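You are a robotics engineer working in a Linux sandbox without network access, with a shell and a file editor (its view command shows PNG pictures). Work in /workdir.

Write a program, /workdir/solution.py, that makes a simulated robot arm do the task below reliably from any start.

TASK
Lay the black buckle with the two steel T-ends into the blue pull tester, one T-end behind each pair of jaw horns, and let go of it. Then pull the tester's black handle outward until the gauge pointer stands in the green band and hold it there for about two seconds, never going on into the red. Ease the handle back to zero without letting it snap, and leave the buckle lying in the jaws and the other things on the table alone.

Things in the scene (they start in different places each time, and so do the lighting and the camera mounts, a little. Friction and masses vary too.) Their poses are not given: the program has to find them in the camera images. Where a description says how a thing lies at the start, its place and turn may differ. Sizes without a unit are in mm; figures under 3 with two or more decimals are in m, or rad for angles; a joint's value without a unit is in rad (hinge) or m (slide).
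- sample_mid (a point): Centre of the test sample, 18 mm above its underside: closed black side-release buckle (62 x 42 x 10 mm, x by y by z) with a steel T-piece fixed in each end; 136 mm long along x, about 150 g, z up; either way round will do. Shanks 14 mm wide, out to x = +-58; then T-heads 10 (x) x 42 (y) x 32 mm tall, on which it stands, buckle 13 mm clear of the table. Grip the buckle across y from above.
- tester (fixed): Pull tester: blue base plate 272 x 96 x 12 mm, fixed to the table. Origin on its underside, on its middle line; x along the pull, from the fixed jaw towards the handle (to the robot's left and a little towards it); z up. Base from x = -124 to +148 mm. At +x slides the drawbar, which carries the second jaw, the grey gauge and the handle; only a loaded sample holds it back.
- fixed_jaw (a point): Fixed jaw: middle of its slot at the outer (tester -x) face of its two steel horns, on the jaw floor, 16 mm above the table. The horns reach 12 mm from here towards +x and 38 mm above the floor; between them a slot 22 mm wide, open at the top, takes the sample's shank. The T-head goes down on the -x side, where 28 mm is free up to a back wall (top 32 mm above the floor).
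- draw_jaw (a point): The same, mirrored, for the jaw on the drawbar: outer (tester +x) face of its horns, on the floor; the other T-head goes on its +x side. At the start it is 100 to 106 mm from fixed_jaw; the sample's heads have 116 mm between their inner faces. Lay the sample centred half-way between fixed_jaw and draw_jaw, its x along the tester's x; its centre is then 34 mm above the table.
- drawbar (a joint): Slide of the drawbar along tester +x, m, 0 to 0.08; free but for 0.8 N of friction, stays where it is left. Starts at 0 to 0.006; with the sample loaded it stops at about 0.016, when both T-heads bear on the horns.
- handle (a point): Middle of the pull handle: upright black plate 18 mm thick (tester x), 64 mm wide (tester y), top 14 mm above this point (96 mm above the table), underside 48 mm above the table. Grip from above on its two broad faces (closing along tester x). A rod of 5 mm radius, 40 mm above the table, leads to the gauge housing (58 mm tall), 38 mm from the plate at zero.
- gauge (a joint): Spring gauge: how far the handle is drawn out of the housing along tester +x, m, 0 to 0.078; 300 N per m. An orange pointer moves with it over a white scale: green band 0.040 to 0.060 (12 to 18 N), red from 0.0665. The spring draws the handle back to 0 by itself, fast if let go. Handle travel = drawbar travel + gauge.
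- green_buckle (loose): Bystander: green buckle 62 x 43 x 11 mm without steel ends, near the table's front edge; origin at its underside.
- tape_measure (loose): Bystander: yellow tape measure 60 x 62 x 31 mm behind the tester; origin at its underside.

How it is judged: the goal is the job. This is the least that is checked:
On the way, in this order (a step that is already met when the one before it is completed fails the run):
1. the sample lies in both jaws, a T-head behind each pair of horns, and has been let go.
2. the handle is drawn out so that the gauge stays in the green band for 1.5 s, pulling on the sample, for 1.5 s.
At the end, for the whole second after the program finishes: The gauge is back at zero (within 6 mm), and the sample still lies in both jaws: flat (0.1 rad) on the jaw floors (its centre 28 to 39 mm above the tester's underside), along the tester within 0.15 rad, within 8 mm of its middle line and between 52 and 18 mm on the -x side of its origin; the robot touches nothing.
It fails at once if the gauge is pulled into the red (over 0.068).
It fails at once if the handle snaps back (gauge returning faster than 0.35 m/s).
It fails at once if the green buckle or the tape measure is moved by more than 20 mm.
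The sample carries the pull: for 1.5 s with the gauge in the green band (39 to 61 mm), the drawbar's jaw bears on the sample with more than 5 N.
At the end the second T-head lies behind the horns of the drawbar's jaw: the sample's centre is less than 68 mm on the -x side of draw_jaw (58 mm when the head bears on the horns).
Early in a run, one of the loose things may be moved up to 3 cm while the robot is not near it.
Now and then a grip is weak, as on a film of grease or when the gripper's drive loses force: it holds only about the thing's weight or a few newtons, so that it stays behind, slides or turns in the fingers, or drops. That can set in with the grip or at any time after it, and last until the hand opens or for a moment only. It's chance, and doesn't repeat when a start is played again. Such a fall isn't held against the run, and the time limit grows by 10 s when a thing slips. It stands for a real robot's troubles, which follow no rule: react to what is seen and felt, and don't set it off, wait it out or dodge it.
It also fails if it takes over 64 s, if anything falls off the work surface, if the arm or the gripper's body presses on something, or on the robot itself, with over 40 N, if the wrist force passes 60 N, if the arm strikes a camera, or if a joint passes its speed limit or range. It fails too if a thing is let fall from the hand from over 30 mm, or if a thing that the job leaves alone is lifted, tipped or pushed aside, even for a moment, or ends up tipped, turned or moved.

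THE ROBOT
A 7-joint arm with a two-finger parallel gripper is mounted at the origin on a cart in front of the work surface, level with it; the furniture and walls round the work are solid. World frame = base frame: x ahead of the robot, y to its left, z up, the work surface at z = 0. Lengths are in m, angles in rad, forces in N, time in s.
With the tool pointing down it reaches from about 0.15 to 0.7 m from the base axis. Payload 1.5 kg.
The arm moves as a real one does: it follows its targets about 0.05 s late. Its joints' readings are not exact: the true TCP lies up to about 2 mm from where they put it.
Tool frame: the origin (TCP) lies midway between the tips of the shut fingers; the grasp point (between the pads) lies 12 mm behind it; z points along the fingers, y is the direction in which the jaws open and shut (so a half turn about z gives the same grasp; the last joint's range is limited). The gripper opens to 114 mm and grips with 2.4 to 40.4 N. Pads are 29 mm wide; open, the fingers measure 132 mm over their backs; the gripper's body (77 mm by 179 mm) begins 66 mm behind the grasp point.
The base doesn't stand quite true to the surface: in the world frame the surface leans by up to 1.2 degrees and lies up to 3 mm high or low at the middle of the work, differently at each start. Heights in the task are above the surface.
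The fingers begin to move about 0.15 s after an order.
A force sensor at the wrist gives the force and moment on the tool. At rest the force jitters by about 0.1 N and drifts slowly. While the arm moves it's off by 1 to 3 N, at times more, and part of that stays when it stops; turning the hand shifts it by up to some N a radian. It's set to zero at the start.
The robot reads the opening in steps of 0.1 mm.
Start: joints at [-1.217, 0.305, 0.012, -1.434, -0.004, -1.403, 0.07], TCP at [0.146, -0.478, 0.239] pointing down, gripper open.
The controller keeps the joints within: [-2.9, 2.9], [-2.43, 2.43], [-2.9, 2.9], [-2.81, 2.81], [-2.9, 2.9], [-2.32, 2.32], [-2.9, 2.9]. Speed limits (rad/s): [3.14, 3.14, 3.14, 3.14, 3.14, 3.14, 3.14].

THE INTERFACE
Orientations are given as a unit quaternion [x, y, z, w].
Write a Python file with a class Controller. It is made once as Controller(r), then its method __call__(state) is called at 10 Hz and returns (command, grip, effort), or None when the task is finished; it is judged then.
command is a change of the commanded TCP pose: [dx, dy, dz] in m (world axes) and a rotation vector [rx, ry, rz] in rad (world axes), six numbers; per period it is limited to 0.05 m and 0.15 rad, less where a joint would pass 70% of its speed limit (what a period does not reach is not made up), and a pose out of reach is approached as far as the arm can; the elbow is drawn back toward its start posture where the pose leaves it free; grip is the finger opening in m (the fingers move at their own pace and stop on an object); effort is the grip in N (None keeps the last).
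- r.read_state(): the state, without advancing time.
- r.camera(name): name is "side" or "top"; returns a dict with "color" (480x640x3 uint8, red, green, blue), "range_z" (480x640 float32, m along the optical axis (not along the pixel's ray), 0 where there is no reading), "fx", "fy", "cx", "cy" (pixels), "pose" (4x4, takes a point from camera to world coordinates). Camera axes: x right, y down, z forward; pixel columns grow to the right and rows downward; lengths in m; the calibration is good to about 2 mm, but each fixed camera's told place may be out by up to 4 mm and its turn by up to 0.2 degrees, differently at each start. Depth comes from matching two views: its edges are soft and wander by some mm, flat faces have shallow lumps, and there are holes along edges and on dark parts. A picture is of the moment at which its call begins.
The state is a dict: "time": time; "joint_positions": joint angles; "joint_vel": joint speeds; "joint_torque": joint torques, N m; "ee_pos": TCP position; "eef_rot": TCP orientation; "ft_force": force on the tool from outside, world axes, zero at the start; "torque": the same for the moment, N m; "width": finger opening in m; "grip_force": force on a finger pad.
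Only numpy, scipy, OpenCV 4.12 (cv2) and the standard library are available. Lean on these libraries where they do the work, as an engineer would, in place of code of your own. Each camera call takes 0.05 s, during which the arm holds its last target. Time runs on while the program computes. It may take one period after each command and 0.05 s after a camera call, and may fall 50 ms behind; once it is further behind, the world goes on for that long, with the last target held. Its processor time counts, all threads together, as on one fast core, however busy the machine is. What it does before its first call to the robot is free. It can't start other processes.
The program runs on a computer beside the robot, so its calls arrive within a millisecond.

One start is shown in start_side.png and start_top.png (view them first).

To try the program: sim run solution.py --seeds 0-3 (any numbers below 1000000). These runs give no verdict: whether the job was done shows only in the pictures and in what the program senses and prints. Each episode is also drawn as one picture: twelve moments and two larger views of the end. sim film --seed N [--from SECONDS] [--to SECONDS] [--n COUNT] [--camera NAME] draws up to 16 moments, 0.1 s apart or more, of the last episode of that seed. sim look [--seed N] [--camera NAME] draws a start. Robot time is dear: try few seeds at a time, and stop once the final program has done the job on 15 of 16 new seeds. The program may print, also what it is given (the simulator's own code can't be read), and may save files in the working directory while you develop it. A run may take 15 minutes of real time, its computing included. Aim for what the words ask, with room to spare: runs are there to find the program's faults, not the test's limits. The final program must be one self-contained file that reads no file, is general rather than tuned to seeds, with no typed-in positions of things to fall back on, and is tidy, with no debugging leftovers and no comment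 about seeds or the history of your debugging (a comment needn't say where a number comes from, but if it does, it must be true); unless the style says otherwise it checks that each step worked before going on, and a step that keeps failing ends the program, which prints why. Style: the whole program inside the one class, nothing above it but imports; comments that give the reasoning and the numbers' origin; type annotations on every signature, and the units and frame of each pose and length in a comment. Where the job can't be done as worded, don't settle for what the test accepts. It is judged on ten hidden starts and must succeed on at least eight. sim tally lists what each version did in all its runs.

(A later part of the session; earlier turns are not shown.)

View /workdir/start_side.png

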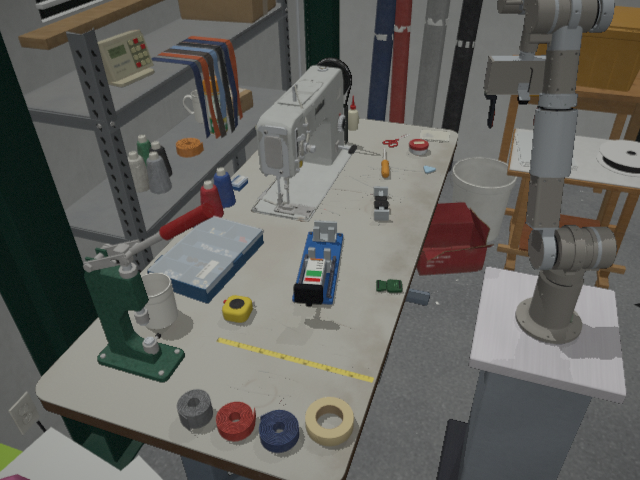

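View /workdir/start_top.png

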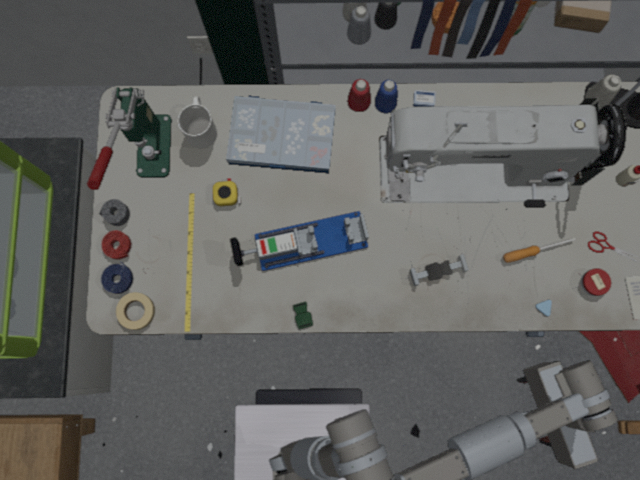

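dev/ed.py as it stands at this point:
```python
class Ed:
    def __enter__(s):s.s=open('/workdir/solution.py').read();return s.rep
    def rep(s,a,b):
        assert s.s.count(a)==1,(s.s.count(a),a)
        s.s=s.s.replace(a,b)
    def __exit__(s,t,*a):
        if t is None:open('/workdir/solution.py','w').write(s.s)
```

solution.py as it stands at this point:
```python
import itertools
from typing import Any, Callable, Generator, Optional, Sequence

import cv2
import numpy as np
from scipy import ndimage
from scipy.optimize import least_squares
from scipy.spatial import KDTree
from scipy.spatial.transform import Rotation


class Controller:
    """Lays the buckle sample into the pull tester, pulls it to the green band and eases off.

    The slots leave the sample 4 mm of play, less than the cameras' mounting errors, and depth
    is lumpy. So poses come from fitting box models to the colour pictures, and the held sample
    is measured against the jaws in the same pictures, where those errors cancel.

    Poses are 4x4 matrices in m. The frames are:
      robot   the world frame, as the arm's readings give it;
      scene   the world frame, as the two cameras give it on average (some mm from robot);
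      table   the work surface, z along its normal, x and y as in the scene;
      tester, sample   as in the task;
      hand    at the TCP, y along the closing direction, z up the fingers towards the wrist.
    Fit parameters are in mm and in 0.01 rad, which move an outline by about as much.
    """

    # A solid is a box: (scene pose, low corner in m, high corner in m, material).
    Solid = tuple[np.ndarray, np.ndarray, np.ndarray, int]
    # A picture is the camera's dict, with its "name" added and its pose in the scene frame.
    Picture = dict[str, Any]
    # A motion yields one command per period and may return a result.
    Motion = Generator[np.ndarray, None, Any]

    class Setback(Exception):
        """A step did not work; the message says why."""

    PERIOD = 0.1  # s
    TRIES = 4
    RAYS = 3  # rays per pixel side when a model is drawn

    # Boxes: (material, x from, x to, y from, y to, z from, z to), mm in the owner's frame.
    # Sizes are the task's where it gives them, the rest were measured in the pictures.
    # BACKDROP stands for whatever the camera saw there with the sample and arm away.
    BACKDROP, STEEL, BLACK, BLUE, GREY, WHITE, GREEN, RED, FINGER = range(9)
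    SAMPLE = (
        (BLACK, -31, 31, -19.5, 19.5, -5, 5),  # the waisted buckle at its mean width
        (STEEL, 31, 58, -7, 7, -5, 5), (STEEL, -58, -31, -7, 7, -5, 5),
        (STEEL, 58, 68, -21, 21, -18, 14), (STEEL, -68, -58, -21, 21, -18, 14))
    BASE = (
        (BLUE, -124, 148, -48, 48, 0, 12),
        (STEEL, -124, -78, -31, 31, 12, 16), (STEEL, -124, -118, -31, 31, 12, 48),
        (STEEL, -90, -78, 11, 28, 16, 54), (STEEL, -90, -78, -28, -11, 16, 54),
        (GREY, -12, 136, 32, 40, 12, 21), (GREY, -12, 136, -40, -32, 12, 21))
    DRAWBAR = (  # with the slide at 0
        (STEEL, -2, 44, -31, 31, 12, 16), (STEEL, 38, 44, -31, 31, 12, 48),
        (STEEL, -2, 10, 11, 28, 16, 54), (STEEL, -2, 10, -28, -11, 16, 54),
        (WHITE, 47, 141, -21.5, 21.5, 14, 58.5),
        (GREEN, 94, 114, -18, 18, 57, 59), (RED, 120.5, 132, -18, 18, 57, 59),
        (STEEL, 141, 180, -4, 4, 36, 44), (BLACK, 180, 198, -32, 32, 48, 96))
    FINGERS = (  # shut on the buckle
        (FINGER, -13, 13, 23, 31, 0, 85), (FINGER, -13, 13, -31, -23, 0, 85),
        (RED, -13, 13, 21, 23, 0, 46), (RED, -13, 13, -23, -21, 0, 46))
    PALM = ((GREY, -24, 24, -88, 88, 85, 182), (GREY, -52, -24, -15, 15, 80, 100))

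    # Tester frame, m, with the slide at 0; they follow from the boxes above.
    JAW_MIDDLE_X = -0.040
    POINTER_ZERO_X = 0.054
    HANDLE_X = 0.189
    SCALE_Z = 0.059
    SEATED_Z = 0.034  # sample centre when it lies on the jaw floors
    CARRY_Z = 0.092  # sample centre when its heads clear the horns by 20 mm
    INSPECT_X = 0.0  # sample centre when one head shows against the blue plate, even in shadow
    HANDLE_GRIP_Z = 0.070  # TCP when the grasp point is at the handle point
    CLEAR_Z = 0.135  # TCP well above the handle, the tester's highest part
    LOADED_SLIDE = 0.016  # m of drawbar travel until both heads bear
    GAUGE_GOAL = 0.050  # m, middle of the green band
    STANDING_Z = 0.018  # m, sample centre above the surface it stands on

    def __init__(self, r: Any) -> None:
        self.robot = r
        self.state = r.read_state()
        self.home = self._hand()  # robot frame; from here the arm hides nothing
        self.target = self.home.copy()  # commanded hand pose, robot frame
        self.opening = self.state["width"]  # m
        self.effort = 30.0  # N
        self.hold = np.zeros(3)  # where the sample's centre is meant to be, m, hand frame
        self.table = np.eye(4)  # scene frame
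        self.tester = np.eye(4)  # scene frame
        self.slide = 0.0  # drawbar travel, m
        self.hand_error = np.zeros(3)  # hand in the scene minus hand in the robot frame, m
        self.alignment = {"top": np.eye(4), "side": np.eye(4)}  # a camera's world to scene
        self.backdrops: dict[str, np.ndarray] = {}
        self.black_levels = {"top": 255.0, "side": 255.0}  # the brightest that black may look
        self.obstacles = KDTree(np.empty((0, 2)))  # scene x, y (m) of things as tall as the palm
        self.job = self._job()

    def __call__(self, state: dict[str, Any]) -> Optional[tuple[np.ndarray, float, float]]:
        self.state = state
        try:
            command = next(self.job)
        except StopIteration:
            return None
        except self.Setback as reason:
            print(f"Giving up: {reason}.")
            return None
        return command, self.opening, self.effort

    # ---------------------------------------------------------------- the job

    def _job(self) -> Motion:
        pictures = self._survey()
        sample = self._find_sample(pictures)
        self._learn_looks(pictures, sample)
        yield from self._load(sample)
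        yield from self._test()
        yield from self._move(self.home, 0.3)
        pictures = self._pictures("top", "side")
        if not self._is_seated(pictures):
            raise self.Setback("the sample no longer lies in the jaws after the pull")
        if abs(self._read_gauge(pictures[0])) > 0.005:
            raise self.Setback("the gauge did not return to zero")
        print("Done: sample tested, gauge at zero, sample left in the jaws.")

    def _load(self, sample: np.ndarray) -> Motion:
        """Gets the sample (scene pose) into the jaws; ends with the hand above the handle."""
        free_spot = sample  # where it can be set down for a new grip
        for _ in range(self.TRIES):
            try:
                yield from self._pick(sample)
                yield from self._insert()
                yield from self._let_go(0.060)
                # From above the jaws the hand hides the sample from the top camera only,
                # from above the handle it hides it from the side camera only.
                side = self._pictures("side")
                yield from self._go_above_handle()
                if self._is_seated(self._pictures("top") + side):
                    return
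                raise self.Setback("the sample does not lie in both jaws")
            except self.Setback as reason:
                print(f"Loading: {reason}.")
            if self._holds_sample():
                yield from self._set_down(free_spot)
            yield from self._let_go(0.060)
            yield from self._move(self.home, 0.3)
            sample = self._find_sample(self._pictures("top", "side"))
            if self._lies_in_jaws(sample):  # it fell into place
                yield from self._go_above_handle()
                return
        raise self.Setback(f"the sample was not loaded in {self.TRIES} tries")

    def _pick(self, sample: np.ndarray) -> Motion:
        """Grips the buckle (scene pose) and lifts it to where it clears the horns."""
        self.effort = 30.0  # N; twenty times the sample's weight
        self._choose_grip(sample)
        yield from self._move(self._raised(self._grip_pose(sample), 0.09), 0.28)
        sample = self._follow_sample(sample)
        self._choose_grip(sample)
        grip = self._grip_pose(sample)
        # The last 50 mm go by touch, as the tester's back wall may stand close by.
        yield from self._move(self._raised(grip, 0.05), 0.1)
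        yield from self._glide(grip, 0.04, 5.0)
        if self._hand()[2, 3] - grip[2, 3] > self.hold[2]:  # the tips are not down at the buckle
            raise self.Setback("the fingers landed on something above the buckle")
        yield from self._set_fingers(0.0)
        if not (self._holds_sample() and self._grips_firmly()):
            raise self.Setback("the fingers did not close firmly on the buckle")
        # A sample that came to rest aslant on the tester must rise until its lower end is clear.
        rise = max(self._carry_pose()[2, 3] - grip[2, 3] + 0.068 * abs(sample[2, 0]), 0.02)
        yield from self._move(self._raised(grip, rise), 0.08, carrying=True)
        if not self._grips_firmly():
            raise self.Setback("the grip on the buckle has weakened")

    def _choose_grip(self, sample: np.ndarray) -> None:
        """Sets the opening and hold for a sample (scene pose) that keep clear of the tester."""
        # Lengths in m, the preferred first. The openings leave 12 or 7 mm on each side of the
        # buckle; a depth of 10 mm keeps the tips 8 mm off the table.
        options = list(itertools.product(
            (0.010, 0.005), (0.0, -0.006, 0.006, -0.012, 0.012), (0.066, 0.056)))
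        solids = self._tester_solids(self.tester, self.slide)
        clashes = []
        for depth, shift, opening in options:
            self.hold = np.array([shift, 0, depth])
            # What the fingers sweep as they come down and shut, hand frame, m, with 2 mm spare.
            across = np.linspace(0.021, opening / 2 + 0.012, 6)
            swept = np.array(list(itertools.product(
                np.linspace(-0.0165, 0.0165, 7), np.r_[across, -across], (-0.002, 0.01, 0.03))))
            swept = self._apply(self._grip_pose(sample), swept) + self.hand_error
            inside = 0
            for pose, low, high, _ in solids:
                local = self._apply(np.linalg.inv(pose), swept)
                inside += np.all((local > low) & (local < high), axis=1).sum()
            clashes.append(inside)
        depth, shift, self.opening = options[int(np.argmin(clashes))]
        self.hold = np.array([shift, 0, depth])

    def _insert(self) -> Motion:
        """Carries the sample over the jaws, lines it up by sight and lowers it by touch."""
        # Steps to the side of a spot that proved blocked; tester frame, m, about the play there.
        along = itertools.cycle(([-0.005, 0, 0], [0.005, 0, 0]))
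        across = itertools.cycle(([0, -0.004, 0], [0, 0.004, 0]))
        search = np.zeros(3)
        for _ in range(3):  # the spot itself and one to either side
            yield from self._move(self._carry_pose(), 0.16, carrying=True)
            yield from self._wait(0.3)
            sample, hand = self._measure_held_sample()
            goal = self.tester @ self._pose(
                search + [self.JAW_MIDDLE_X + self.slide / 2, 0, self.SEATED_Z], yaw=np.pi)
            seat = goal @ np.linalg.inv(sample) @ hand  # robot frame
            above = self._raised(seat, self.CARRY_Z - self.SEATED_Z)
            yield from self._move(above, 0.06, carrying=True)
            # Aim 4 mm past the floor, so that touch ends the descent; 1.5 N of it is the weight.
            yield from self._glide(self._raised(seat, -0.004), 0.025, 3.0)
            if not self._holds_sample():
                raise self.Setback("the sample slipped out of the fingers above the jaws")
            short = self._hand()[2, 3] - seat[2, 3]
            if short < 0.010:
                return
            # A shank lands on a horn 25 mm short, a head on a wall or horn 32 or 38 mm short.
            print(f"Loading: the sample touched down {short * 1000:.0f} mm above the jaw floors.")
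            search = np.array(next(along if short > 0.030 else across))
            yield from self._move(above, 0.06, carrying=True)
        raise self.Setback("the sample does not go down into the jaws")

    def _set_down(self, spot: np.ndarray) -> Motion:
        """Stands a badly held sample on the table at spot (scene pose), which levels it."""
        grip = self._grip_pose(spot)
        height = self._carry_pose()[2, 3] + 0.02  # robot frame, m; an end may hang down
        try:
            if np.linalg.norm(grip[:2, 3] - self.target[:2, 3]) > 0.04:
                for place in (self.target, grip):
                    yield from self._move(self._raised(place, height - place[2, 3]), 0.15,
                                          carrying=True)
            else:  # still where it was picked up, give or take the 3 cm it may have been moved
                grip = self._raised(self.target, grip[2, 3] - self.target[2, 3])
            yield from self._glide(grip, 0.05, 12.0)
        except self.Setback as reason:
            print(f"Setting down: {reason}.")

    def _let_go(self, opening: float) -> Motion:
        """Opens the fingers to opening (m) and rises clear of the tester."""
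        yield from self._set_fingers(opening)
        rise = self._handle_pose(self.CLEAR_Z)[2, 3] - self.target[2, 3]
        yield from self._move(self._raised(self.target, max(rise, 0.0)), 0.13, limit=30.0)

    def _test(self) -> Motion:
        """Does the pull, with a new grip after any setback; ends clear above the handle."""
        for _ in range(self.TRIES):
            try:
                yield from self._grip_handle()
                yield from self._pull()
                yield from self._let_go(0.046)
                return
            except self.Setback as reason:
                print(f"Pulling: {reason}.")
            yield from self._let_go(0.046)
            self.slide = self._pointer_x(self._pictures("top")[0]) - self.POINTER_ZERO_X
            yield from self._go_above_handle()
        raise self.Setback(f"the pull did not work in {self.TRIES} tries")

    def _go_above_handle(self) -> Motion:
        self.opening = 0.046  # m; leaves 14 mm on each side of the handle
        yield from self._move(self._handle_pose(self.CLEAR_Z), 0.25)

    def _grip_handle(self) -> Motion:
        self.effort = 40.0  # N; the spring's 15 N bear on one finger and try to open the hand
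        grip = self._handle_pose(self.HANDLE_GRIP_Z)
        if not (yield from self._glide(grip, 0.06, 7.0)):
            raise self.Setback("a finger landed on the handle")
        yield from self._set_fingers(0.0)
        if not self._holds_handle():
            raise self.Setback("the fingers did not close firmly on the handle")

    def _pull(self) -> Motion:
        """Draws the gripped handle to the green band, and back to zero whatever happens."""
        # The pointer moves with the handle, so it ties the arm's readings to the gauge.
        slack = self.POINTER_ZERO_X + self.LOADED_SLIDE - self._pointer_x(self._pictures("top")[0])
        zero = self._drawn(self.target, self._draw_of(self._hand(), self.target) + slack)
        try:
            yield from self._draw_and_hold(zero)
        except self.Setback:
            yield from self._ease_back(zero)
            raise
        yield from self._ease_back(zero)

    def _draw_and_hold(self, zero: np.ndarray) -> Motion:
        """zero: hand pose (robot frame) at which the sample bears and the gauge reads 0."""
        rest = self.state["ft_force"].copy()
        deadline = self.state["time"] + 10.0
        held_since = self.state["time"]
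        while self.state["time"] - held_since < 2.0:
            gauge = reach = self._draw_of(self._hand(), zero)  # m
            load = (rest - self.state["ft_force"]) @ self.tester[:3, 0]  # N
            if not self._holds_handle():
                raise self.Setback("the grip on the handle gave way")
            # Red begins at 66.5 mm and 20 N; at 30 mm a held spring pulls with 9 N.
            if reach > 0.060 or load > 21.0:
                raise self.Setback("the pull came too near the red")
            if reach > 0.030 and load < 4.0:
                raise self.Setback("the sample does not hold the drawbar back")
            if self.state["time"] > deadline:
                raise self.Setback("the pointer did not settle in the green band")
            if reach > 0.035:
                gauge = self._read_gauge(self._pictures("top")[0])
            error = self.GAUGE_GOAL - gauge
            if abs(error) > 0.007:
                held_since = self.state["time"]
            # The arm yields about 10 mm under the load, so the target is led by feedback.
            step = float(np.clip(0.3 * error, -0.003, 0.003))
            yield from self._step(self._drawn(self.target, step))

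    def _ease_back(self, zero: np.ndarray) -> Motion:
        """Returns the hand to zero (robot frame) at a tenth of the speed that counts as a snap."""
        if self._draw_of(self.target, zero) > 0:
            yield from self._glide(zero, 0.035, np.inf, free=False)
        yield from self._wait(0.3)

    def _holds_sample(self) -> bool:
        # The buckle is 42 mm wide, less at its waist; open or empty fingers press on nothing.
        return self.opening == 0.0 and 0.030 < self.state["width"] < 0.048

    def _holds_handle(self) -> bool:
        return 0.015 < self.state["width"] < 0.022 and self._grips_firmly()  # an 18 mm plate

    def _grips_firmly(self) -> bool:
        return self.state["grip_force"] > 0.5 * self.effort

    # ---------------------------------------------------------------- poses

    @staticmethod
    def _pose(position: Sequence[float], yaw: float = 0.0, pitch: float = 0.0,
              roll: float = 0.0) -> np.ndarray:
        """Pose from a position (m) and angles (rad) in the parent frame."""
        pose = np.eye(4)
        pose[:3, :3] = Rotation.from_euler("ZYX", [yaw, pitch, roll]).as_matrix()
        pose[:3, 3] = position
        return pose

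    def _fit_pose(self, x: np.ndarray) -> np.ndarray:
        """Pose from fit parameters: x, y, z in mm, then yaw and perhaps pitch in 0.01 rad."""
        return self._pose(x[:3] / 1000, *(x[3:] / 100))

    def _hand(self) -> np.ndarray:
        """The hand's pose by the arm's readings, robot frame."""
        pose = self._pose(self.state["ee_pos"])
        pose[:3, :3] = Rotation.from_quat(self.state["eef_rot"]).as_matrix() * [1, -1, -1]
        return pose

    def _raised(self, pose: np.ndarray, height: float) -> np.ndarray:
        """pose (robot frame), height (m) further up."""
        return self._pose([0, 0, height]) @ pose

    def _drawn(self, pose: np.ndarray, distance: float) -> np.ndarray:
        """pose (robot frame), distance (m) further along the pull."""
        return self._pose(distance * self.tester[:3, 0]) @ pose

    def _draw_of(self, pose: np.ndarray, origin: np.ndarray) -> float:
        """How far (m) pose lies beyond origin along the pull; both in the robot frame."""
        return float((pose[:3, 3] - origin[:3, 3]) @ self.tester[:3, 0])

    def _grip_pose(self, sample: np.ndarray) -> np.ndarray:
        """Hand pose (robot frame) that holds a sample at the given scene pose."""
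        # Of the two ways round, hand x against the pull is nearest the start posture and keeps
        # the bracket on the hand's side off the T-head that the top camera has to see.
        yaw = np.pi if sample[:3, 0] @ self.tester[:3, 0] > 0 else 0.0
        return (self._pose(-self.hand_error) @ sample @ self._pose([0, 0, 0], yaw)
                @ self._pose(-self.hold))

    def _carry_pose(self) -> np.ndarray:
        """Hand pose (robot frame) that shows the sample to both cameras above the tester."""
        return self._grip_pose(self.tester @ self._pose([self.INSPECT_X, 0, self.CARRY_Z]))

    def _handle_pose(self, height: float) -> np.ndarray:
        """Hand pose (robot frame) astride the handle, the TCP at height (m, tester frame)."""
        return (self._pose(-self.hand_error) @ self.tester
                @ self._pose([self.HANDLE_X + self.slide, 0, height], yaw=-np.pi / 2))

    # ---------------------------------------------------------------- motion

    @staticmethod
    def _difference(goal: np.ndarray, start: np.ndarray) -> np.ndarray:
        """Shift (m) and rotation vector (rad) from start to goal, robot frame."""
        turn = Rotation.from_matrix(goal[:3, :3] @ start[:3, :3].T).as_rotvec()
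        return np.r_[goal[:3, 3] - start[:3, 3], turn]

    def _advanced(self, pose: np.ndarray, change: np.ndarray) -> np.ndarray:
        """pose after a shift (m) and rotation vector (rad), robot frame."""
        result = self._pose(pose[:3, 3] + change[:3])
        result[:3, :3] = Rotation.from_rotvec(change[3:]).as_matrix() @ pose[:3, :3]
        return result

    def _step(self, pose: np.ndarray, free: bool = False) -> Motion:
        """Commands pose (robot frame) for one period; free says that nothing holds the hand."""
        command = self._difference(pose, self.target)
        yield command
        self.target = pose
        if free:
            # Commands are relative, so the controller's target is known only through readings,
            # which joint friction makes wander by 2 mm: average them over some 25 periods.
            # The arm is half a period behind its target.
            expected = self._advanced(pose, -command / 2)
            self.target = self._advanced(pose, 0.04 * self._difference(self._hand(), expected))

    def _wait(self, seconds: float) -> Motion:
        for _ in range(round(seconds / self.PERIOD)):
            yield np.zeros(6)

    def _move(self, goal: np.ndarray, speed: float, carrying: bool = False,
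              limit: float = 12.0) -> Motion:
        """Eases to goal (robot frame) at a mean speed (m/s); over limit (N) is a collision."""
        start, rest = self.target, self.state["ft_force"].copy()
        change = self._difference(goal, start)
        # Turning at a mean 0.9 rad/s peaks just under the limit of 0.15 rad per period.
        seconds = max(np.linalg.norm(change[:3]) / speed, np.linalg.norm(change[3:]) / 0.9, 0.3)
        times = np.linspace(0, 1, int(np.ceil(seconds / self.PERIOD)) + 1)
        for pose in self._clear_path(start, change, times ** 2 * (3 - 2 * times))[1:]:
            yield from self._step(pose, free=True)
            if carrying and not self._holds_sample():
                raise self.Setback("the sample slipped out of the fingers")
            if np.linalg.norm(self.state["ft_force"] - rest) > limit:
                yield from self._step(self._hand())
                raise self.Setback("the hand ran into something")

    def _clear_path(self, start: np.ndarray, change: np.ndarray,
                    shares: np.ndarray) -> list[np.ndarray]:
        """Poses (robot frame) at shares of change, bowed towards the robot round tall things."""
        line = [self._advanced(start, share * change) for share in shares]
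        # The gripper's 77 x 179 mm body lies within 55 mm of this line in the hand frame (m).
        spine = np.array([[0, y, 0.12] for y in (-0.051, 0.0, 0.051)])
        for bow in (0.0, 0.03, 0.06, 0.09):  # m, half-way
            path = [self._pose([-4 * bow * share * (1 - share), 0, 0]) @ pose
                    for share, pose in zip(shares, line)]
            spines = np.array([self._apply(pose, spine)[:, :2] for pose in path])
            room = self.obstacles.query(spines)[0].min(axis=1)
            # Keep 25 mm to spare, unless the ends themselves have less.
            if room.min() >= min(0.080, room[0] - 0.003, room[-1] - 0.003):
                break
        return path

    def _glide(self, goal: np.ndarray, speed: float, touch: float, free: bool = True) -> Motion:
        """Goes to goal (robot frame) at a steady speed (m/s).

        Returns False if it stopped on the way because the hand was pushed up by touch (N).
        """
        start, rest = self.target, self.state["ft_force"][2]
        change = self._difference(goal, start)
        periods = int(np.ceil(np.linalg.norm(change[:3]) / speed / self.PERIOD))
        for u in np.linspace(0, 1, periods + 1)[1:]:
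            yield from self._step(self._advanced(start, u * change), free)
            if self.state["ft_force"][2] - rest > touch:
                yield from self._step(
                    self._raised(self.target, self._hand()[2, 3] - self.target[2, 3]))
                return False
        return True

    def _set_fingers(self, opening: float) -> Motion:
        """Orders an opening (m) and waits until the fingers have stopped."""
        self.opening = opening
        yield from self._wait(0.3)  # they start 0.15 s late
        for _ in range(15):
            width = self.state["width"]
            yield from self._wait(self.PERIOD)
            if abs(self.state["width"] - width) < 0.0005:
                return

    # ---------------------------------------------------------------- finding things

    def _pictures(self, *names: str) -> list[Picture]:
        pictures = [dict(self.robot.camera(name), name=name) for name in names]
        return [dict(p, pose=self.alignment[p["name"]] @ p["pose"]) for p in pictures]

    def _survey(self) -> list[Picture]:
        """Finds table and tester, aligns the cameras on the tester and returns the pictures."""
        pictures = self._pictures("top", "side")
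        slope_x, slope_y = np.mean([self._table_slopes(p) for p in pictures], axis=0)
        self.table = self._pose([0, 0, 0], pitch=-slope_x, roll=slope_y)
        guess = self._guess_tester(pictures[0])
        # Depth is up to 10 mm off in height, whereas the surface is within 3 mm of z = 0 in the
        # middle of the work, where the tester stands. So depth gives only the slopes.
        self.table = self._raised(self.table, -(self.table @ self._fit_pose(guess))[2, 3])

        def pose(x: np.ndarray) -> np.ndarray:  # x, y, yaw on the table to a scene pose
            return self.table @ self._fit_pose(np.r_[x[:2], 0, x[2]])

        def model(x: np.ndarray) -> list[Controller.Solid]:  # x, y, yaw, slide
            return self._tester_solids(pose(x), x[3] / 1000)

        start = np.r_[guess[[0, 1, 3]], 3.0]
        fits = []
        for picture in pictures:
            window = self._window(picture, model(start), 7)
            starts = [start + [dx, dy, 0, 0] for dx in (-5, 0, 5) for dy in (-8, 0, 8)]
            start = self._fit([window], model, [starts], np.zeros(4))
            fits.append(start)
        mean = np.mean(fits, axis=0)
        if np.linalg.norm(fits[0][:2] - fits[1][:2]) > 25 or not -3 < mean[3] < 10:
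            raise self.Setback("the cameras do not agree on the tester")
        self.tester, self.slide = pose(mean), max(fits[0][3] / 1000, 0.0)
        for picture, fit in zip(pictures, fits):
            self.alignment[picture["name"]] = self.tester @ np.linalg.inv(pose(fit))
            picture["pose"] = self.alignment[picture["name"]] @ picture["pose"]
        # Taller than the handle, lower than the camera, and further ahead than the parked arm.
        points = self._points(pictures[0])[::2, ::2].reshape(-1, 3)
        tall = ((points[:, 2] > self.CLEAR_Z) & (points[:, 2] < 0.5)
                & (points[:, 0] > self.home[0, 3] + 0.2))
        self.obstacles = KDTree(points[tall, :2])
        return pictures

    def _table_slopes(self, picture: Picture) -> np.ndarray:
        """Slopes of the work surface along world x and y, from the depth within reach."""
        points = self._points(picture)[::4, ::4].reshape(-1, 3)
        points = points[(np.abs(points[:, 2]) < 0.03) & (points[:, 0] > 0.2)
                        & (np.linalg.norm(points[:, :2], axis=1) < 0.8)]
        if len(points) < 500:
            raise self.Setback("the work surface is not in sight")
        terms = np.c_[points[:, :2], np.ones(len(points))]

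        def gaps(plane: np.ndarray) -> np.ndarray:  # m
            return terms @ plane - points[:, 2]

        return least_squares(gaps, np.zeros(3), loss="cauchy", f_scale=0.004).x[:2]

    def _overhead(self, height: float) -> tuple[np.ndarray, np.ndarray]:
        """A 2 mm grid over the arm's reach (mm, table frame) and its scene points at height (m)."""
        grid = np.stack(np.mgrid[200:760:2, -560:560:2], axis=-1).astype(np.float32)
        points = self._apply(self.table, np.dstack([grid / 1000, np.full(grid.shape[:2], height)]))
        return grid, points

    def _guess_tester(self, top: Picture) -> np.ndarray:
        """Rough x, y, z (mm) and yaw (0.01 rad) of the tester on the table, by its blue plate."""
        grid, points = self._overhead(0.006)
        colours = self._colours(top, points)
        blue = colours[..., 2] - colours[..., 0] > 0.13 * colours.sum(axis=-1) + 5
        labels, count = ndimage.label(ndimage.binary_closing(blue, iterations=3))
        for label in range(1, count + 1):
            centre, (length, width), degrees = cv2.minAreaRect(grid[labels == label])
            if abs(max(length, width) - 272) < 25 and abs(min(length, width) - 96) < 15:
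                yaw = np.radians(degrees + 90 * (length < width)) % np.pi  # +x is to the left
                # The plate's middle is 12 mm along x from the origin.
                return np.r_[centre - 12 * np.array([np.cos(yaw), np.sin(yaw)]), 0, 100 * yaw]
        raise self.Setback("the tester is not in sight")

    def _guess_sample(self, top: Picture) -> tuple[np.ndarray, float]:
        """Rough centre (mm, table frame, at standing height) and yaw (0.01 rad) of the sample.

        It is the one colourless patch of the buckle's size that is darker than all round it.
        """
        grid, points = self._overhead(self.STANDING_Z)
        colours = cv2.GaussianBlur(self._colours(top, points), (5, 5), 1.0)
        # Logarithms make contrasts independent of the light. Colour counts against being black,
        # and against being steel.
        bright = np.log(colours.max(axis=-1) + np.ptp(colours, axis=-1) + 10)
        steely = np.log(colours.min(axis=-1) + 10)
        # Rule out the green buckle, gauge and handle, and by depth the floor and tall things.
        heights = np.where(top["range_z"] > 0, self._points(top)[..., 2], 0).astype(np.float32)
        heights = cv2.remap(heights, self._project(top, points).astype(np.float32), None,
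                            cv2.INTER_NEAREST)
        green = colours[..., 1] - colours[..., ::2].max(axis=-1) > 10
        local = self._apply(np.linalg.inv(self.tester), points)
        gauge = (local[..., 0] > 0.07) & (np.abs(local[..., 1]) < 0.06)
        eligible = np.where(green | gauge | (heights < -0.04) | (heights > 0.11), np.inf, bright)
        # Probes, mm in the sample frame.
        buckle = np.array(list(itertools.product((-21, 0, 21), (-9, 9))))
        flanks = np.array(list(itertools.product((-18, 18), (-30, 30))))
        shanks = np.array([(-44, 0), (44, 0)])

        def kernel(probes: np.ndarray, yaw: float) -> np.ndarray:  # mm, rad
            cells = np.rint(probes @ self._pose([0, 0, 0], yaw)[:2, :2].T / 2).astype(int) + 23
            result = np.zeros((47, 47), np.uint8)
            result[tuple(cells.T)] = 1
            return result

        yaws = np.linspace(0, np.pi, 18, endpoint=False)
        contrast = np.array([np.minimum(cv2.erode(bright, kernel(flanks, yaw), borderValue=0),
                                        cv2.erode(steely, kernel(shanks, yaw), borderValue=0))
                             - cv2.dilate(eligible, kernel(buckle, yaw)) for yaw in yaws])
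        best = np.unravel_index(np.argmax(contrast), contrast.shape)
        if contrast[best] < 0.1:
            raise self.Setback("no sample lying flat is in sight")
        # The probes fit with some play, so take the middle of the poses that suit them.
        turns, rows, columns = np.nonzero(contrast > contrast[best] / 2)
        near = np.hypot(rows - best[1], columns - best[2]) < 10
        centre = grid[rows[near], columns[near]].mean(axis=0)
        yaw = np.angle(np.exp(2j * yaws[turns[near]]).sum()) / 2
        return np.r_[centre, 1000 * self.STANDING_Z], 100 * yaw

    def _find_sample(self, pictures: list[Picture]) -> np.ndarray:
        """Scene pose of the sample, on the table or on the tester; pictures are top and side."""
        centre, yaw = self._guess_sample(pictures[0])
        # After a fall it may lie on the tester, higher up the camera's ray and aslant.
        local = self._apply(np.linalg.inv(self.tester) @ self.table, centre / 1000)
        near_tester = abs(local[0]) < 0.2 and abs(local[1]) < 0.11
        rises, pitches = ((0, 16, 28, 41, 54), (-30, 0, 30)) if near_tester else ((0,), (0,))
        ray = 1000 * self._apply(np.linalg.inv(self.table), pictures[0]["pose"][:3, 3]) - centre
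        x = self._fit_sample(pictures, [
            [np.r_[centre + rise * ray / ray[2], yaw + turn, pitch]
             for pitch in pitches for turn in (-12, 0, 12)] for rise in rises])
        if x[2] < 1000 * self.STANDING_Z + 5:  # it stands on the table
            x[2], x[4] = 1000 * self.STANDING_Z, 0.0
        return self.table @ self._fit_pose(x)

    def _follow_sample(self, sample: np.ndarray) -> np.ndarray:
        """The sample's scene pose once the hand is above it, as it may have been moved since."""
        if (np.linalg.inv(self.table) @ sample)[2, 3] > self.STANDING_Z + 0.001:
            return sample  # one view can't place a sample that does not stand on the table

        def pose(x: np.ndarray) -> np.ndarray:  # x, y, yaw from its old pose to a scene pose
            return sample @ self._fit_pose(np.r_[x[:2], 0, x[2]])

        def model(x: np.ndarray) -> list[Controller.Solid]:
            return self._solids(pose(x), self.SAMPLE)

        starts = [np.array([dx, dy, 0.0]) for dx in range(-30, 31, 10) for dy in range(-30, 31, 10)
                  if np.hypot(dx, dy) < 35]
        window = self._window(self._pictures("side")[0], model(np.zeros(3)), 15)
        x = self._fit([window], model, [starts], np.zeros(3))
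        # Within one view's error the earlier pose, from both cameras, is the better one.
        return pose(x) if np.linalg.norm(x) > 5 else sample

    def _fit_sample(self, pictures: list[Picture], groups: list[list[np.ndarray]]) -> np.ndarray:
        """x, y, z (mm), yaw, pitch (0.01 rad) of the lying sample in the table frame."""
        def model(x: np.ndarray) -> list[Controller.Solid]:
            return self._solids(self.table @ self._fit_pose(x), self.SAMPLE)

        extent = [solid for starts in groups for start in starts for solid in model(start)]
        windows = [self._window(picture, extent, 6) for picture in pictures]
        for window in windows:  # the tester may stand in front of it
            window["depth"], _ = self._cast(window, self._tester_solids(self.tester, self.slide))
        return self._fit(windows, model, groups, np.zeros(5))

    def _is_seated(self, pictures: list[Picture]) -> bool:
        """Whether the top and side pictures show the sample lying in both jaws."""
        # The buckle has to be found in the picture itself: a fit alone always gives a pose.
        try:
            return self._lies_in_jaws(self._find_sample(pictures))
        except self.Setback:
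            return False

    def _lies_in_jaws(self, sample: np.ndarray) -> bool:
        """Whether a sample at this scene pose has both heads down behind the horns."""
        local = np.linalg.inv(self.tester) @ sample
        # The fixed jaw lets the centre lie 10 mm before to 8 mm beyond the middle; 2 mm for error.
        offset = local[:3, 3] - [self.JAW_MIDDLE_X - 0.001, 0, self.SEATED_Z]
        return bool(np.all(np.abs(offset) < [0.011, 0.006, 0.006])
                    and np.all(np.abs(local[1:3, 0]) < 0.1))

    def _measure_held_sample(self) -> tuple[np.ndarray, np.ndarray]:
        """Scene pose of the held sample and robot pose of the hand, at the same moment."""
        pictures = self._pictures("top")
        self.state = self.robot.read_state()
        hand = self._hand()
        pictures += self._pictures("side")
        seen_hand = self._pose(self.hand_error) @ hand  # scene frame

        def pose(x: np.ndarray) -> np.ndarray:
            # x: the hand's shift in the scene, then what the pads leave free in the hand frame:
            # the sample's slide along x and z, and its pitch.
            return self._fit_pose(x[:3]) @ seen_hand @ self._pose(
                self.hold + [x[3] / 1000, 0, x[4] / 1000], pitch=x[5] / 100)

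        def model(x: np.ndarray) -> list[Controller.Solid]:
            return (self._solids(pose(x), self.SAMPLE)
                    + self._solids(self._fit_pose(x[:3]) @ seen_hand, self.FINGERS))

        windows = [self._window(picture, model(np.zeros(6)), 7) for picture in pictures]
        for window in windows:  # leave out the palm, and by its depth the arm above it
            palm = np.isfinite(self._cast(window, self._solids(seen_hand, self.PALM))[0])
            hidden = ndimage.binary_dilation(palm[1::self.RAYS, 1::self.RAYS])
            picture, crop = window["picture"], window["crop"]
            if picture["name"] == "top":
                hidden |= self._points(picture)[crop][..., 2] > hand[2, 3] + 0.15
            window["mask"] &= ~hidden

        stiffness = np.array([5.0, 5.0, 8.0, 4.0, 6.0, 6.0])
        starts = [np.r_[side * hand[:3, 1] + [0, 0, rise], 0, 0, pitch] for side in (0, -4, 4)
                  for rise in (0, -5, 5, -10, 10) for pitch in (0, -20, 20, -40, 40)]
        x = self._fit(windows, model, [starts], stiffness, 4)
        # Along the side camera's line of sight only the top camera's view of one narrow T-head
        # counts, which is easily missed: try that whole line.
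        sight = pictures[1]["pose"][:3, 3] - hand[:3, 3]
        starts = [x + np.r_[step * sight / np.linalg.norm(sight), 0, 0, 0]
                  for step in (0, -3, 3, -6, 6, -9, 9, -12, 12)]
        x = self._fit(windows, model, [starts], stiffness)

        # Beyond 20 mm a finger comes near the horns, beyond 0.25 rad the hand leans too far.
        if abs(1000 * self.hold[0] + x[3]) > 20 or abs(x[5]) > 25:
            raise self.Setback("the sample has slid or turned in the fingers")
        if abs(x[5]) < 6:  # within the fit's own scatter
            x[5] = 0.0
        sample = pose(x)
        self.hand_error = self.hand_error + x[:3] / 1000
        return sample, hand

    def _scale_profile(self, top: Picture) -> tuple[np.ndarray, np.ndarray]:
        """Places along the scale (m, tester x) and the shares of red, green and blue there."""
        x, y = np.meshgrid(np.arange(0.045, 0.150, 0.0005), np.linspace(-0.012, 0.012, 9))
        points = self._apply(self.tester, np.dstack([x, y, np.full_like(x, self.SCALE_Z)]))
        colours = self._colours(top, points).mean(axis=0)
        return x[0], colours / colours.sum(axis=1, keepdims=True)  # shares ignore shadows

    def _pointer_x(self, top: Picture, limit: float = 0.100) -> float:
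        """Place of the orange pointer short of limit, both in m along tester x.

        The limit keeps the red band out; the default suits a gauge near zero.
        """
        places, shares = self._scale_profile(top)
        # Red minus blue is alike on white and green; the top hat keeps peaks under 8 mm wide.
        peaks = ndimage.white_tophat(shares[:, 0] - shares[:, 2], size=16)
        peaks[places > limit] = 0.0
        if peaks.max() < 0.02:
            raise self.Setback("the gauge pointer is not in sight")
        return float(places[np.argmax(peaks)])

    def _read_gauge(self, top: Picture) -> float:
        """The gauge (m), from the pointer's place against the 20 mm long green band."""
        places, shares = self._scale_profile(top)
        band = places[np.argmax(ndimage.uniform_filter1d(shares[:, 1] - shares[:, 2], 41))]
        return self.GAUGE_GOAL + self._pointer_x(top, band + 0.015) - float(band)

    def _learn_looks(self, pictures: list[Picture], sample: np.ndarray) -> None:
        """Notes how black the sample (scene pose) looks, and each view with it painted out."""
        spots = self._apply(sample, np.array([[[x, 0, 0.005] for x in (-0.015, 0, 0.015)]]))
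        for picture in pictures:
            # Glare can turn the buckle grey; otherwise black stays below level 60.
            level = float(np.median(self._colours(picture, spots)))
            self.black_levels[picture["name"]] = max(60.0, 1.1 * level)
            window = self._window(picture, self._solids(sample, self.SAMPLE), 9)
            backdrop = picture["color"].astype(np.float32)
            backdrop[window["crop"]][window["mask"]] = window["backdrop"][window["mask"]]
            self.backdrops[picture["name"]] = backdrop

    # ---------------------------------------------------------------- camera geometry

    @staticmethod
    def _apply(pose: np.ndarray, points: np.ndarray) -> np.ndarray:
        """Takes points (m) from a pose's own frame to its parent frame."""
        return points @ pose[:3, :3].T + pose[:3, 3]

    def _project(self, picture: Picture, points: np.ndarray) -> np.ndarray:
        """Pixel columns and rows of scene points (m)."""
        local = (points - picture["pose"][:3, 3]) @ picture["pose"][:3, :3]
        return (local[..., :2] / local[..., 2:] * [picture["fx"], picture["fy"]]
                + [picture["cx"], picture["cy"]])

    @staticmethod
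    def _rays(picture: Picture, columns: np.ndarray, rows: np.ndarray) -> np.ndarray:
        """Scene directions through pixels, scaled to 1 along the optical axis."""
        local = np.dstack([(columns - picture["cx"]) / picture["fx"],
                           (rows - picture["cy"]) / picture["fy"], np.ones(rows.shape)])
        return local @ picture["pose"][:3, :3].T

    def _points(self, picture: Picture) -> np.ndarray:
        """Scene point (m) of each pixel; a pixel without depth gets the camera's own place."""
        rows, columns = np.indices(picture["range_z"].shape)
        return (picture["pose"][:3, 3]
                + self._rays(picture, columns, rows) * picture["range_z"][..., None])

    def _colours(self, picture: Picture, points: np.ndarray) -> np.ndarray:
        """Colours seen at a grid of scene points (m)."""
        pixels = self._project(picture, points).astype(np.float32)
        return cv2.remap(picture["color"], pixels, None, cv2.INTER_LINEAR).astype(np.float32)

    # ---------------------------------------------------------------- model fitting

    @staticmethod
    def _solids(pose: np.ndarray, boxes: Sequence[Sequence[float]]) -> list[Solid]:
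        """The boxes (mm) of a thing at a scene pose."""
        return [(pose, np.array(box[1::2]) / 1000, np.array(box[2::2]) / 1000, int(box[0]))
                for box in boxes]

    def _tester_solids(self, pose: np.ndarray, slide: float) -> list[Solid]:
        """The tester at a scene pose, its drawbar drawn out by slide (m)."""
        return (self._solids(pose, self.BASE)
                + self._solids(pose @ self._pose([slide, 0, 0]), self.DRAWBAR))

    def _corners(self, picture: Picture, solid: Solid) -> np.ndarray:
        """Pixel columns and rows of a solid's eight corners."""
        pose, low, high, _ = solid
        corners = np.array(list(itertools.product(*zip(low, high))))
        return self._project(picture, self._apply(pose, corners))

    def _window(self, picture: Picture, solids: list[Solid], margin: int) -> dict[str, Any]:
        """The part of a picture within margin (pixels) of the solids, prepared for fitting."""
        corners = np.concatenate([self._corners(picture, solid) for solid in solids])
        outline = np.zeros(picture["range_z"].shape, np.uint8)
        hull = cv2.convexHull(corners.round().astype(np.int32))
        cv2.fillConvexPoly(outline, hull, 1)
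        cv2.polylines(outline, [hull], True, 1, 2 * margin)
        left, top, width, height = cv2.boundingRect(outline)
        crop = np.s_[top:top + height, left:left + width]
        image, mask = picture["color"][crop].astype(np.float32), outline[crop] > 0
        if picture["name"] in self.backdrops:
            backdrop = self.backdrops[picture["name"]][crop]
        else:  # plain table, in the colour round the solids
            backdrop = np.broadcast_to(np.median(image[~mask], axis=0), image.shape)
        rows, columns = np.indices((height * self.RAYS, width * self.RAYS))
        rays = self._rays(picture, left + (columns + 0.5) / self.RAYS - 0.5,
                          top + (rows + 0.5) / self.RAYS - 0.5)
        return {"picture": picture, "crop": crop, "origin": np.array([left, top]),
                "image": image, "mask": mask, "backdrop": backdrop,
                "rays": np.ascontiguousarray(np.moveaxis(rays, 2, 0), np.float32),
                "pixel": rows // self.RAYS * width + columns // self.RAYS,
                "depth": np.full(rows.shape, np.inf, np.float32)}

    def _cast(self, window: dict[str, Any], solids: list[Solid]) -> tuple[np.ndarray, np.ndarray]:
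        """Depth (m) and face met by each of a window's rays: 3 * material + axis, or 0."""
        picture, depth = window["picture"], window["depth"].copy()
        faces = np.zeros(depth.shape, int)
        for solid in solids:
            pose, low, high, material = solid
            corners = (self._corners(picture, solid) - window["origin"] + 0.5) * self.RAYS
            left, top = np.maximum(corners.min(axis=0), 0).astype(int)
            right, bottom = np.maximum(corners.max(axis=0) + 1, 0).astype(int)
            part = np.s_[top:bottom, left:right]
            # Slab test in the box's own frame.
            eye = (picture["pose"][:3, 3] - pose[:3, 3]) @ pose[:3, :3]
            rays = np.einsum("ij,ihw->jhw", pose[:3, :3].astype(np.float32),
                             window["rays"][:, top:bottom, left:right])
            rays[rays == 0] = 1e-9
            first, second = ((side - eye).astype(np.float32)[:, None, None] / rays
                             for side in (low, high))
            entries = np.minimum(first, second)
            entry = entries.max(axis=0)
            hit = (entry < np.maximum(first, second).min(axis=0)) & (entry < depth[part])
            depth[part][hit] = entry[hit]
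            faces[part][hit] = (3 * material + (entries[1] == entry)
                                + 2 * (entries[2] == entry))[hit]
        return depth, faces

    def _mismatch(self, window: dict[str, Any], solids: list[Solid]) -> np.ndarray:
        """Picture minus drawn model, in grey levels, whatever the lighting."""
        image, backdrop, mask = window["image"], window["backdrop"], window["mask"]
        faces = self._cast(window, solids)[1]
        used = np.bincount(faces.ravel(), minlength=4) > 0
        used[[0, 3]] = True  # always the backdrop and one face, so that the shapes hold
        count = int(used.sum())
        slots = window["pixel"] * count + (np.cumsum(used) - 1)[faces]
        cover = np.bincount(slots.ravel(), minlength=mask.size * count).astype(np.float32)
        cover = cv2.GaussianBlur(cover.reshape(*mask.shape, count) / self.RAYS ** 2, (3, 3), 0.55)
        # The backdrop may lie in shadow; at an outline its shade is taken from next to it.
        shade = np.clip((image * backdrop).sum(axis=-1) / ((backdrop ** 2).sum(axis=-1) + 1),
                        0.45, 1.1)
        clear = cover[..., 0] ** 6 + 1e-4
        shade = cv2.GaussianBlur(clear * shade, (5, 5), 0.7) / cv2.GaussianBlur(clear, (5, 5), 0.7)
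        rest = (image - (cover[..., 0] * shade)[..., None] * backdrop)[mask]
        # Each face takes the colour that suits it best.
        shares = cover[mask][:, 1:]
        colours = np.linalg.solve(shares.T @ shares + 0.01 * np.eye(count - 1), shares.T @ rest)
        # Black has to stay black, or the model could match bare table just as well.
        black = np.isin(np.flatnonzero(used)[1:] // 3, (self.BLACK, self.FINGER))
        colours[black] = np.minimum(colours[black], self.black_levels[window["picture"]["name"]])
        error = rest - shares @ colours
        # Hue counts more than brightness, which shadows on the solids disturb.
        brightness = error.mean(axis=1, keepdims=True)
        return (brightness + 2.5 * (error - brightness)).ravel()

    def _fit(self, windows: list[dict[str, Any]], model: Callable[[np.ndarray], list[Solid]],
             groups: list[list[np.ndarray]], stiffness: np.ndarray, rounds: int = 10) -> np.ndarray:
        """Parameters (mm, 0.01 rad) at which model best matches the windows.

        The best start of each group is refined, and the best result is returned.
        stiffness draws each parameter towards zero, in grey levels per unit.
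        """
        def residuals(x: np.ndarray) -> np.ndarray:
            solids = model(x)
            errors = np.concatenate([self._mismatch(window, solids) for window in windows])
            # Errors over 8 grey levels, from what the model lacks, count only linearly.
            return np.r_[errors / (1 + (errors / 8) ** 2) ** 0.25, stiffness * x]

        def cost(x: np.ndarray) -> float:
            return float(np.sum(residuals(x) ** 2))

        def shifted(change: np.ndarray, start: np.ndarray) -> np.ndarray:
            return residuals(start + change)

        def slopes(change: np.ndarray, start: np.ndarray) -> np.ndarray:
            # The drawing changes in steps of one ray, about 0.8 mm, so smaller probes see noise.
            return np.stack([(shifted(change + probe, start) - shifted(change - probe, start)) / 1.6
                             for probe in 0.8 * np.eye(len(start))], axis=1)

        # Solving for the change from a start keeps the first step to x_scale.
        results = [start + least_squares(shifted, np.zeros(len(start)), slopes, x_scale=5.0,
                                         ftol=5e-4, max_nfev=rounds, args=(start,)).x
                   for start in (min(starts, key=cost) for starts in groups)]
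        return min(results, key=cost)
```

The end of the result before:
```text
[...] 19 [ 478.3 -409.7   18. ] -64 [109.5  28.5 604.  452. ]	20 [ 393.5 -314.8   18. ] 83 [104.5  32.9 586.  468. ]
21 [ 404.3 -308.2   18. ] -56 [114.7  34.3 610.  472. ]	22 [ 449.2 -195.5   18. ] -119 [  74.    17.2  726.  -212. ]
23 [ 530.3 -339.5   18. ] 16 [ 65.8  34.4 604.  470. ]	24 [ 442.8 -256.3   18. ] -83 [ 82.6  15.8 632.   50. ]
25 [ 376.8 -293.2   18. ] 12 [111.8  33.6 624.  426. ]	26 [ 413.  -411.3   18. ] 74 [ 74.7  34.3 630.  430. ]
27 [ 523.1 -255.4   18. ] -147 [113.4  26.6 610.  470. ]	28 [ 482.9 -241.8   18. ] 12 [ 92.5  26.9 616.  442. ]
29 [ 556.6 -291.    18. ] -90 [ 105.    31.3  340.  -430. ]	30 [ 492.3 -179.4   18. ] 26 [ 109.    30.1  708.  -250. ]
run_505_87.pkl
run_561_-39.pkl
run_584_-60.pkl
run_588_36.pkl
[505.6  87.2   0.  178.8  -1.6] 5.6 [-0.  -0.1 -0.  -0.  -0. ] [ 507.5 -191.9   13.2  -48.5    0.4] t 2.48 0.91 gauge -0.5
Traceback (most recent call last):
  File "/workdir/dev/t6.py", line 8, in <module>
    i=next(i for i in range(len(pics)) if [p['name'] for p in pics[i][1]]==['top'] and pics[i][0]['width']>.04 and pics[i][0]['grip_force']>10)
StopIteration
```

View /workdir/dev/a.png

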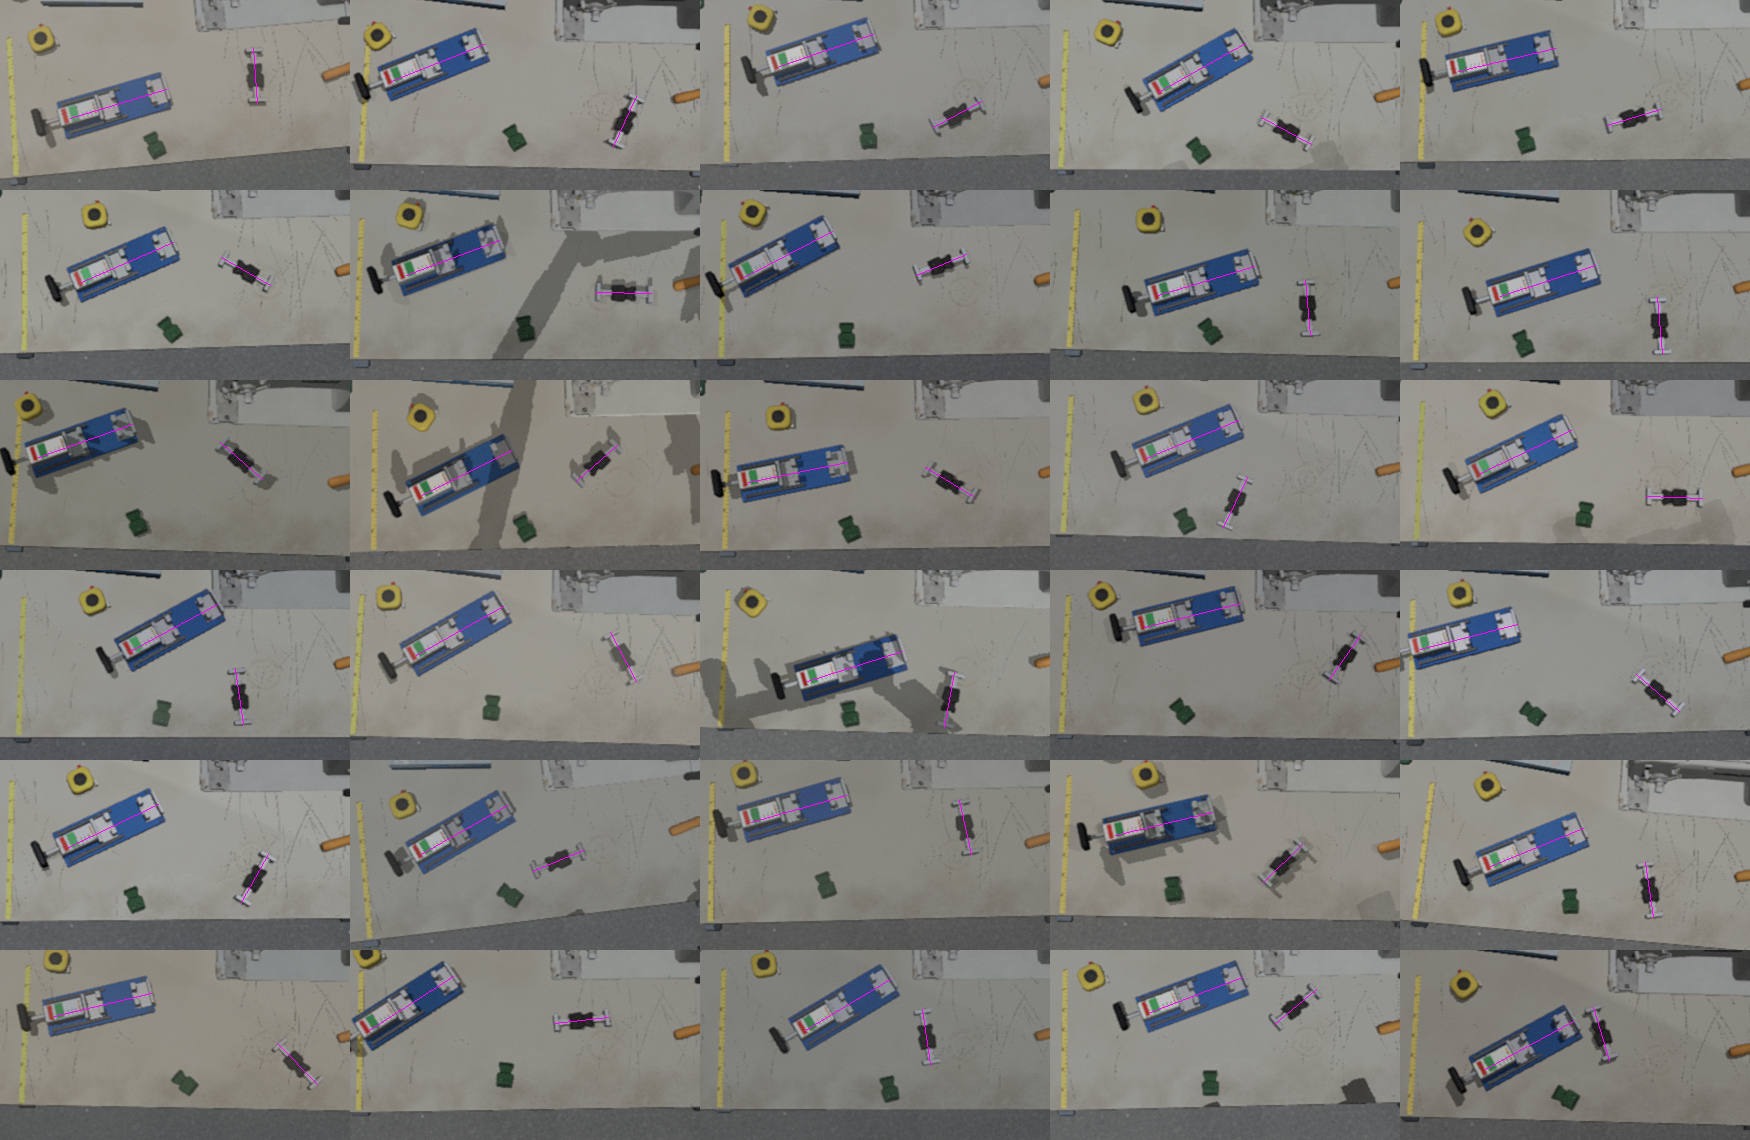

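```bash
cd /workdir/dev; python3 - <<'E'
from ed import Ed
with Ed() as rep:
    rep('''        eligible = np.where(green | gauge | (heights < -0.04) | (heights > 0.11), np.inf, bright)
''','''        unreachable = (np.linalg.norm(grid, axis=-1) > 720) | (heights < -0.04) | (heights > 0.11)
        eligible = np.where(green | gauge | unreachable, np.inf, bright)
''')
    rep("# Rule out the green buckle, gauge and handle, and by depth the floor and tall things.","# Rule out the green buckle, the gauge and handle, and what is too far, low or high.")
import pickle
log,pics=pickle.load(open('run_505_87.pkl','rb'))
for st,p in pics:print(st['time'],st['width'],st['grip_force'],[q['name'] for q in p])
E
```

```text
0.0 0.11424 0.0 ['top', 'side']
2.6667 0.065994 0.0 ['side']
9.8 0.059976 0.0 ['top', 'side']
11.9 0.065994 0.0 ['side']
17.3167 0.042432 29.99981850385666 ['top', 'side']
17.3667 0.042432 29.9996817111969 ['side']
22.45 0.059976 0.0 ['side']
24.3 0.046002 0.0 ['top']
27.075 0.01785 39.981284737586975 ['top']
38.125 0.046002 0.0 ['top', 'side']
```

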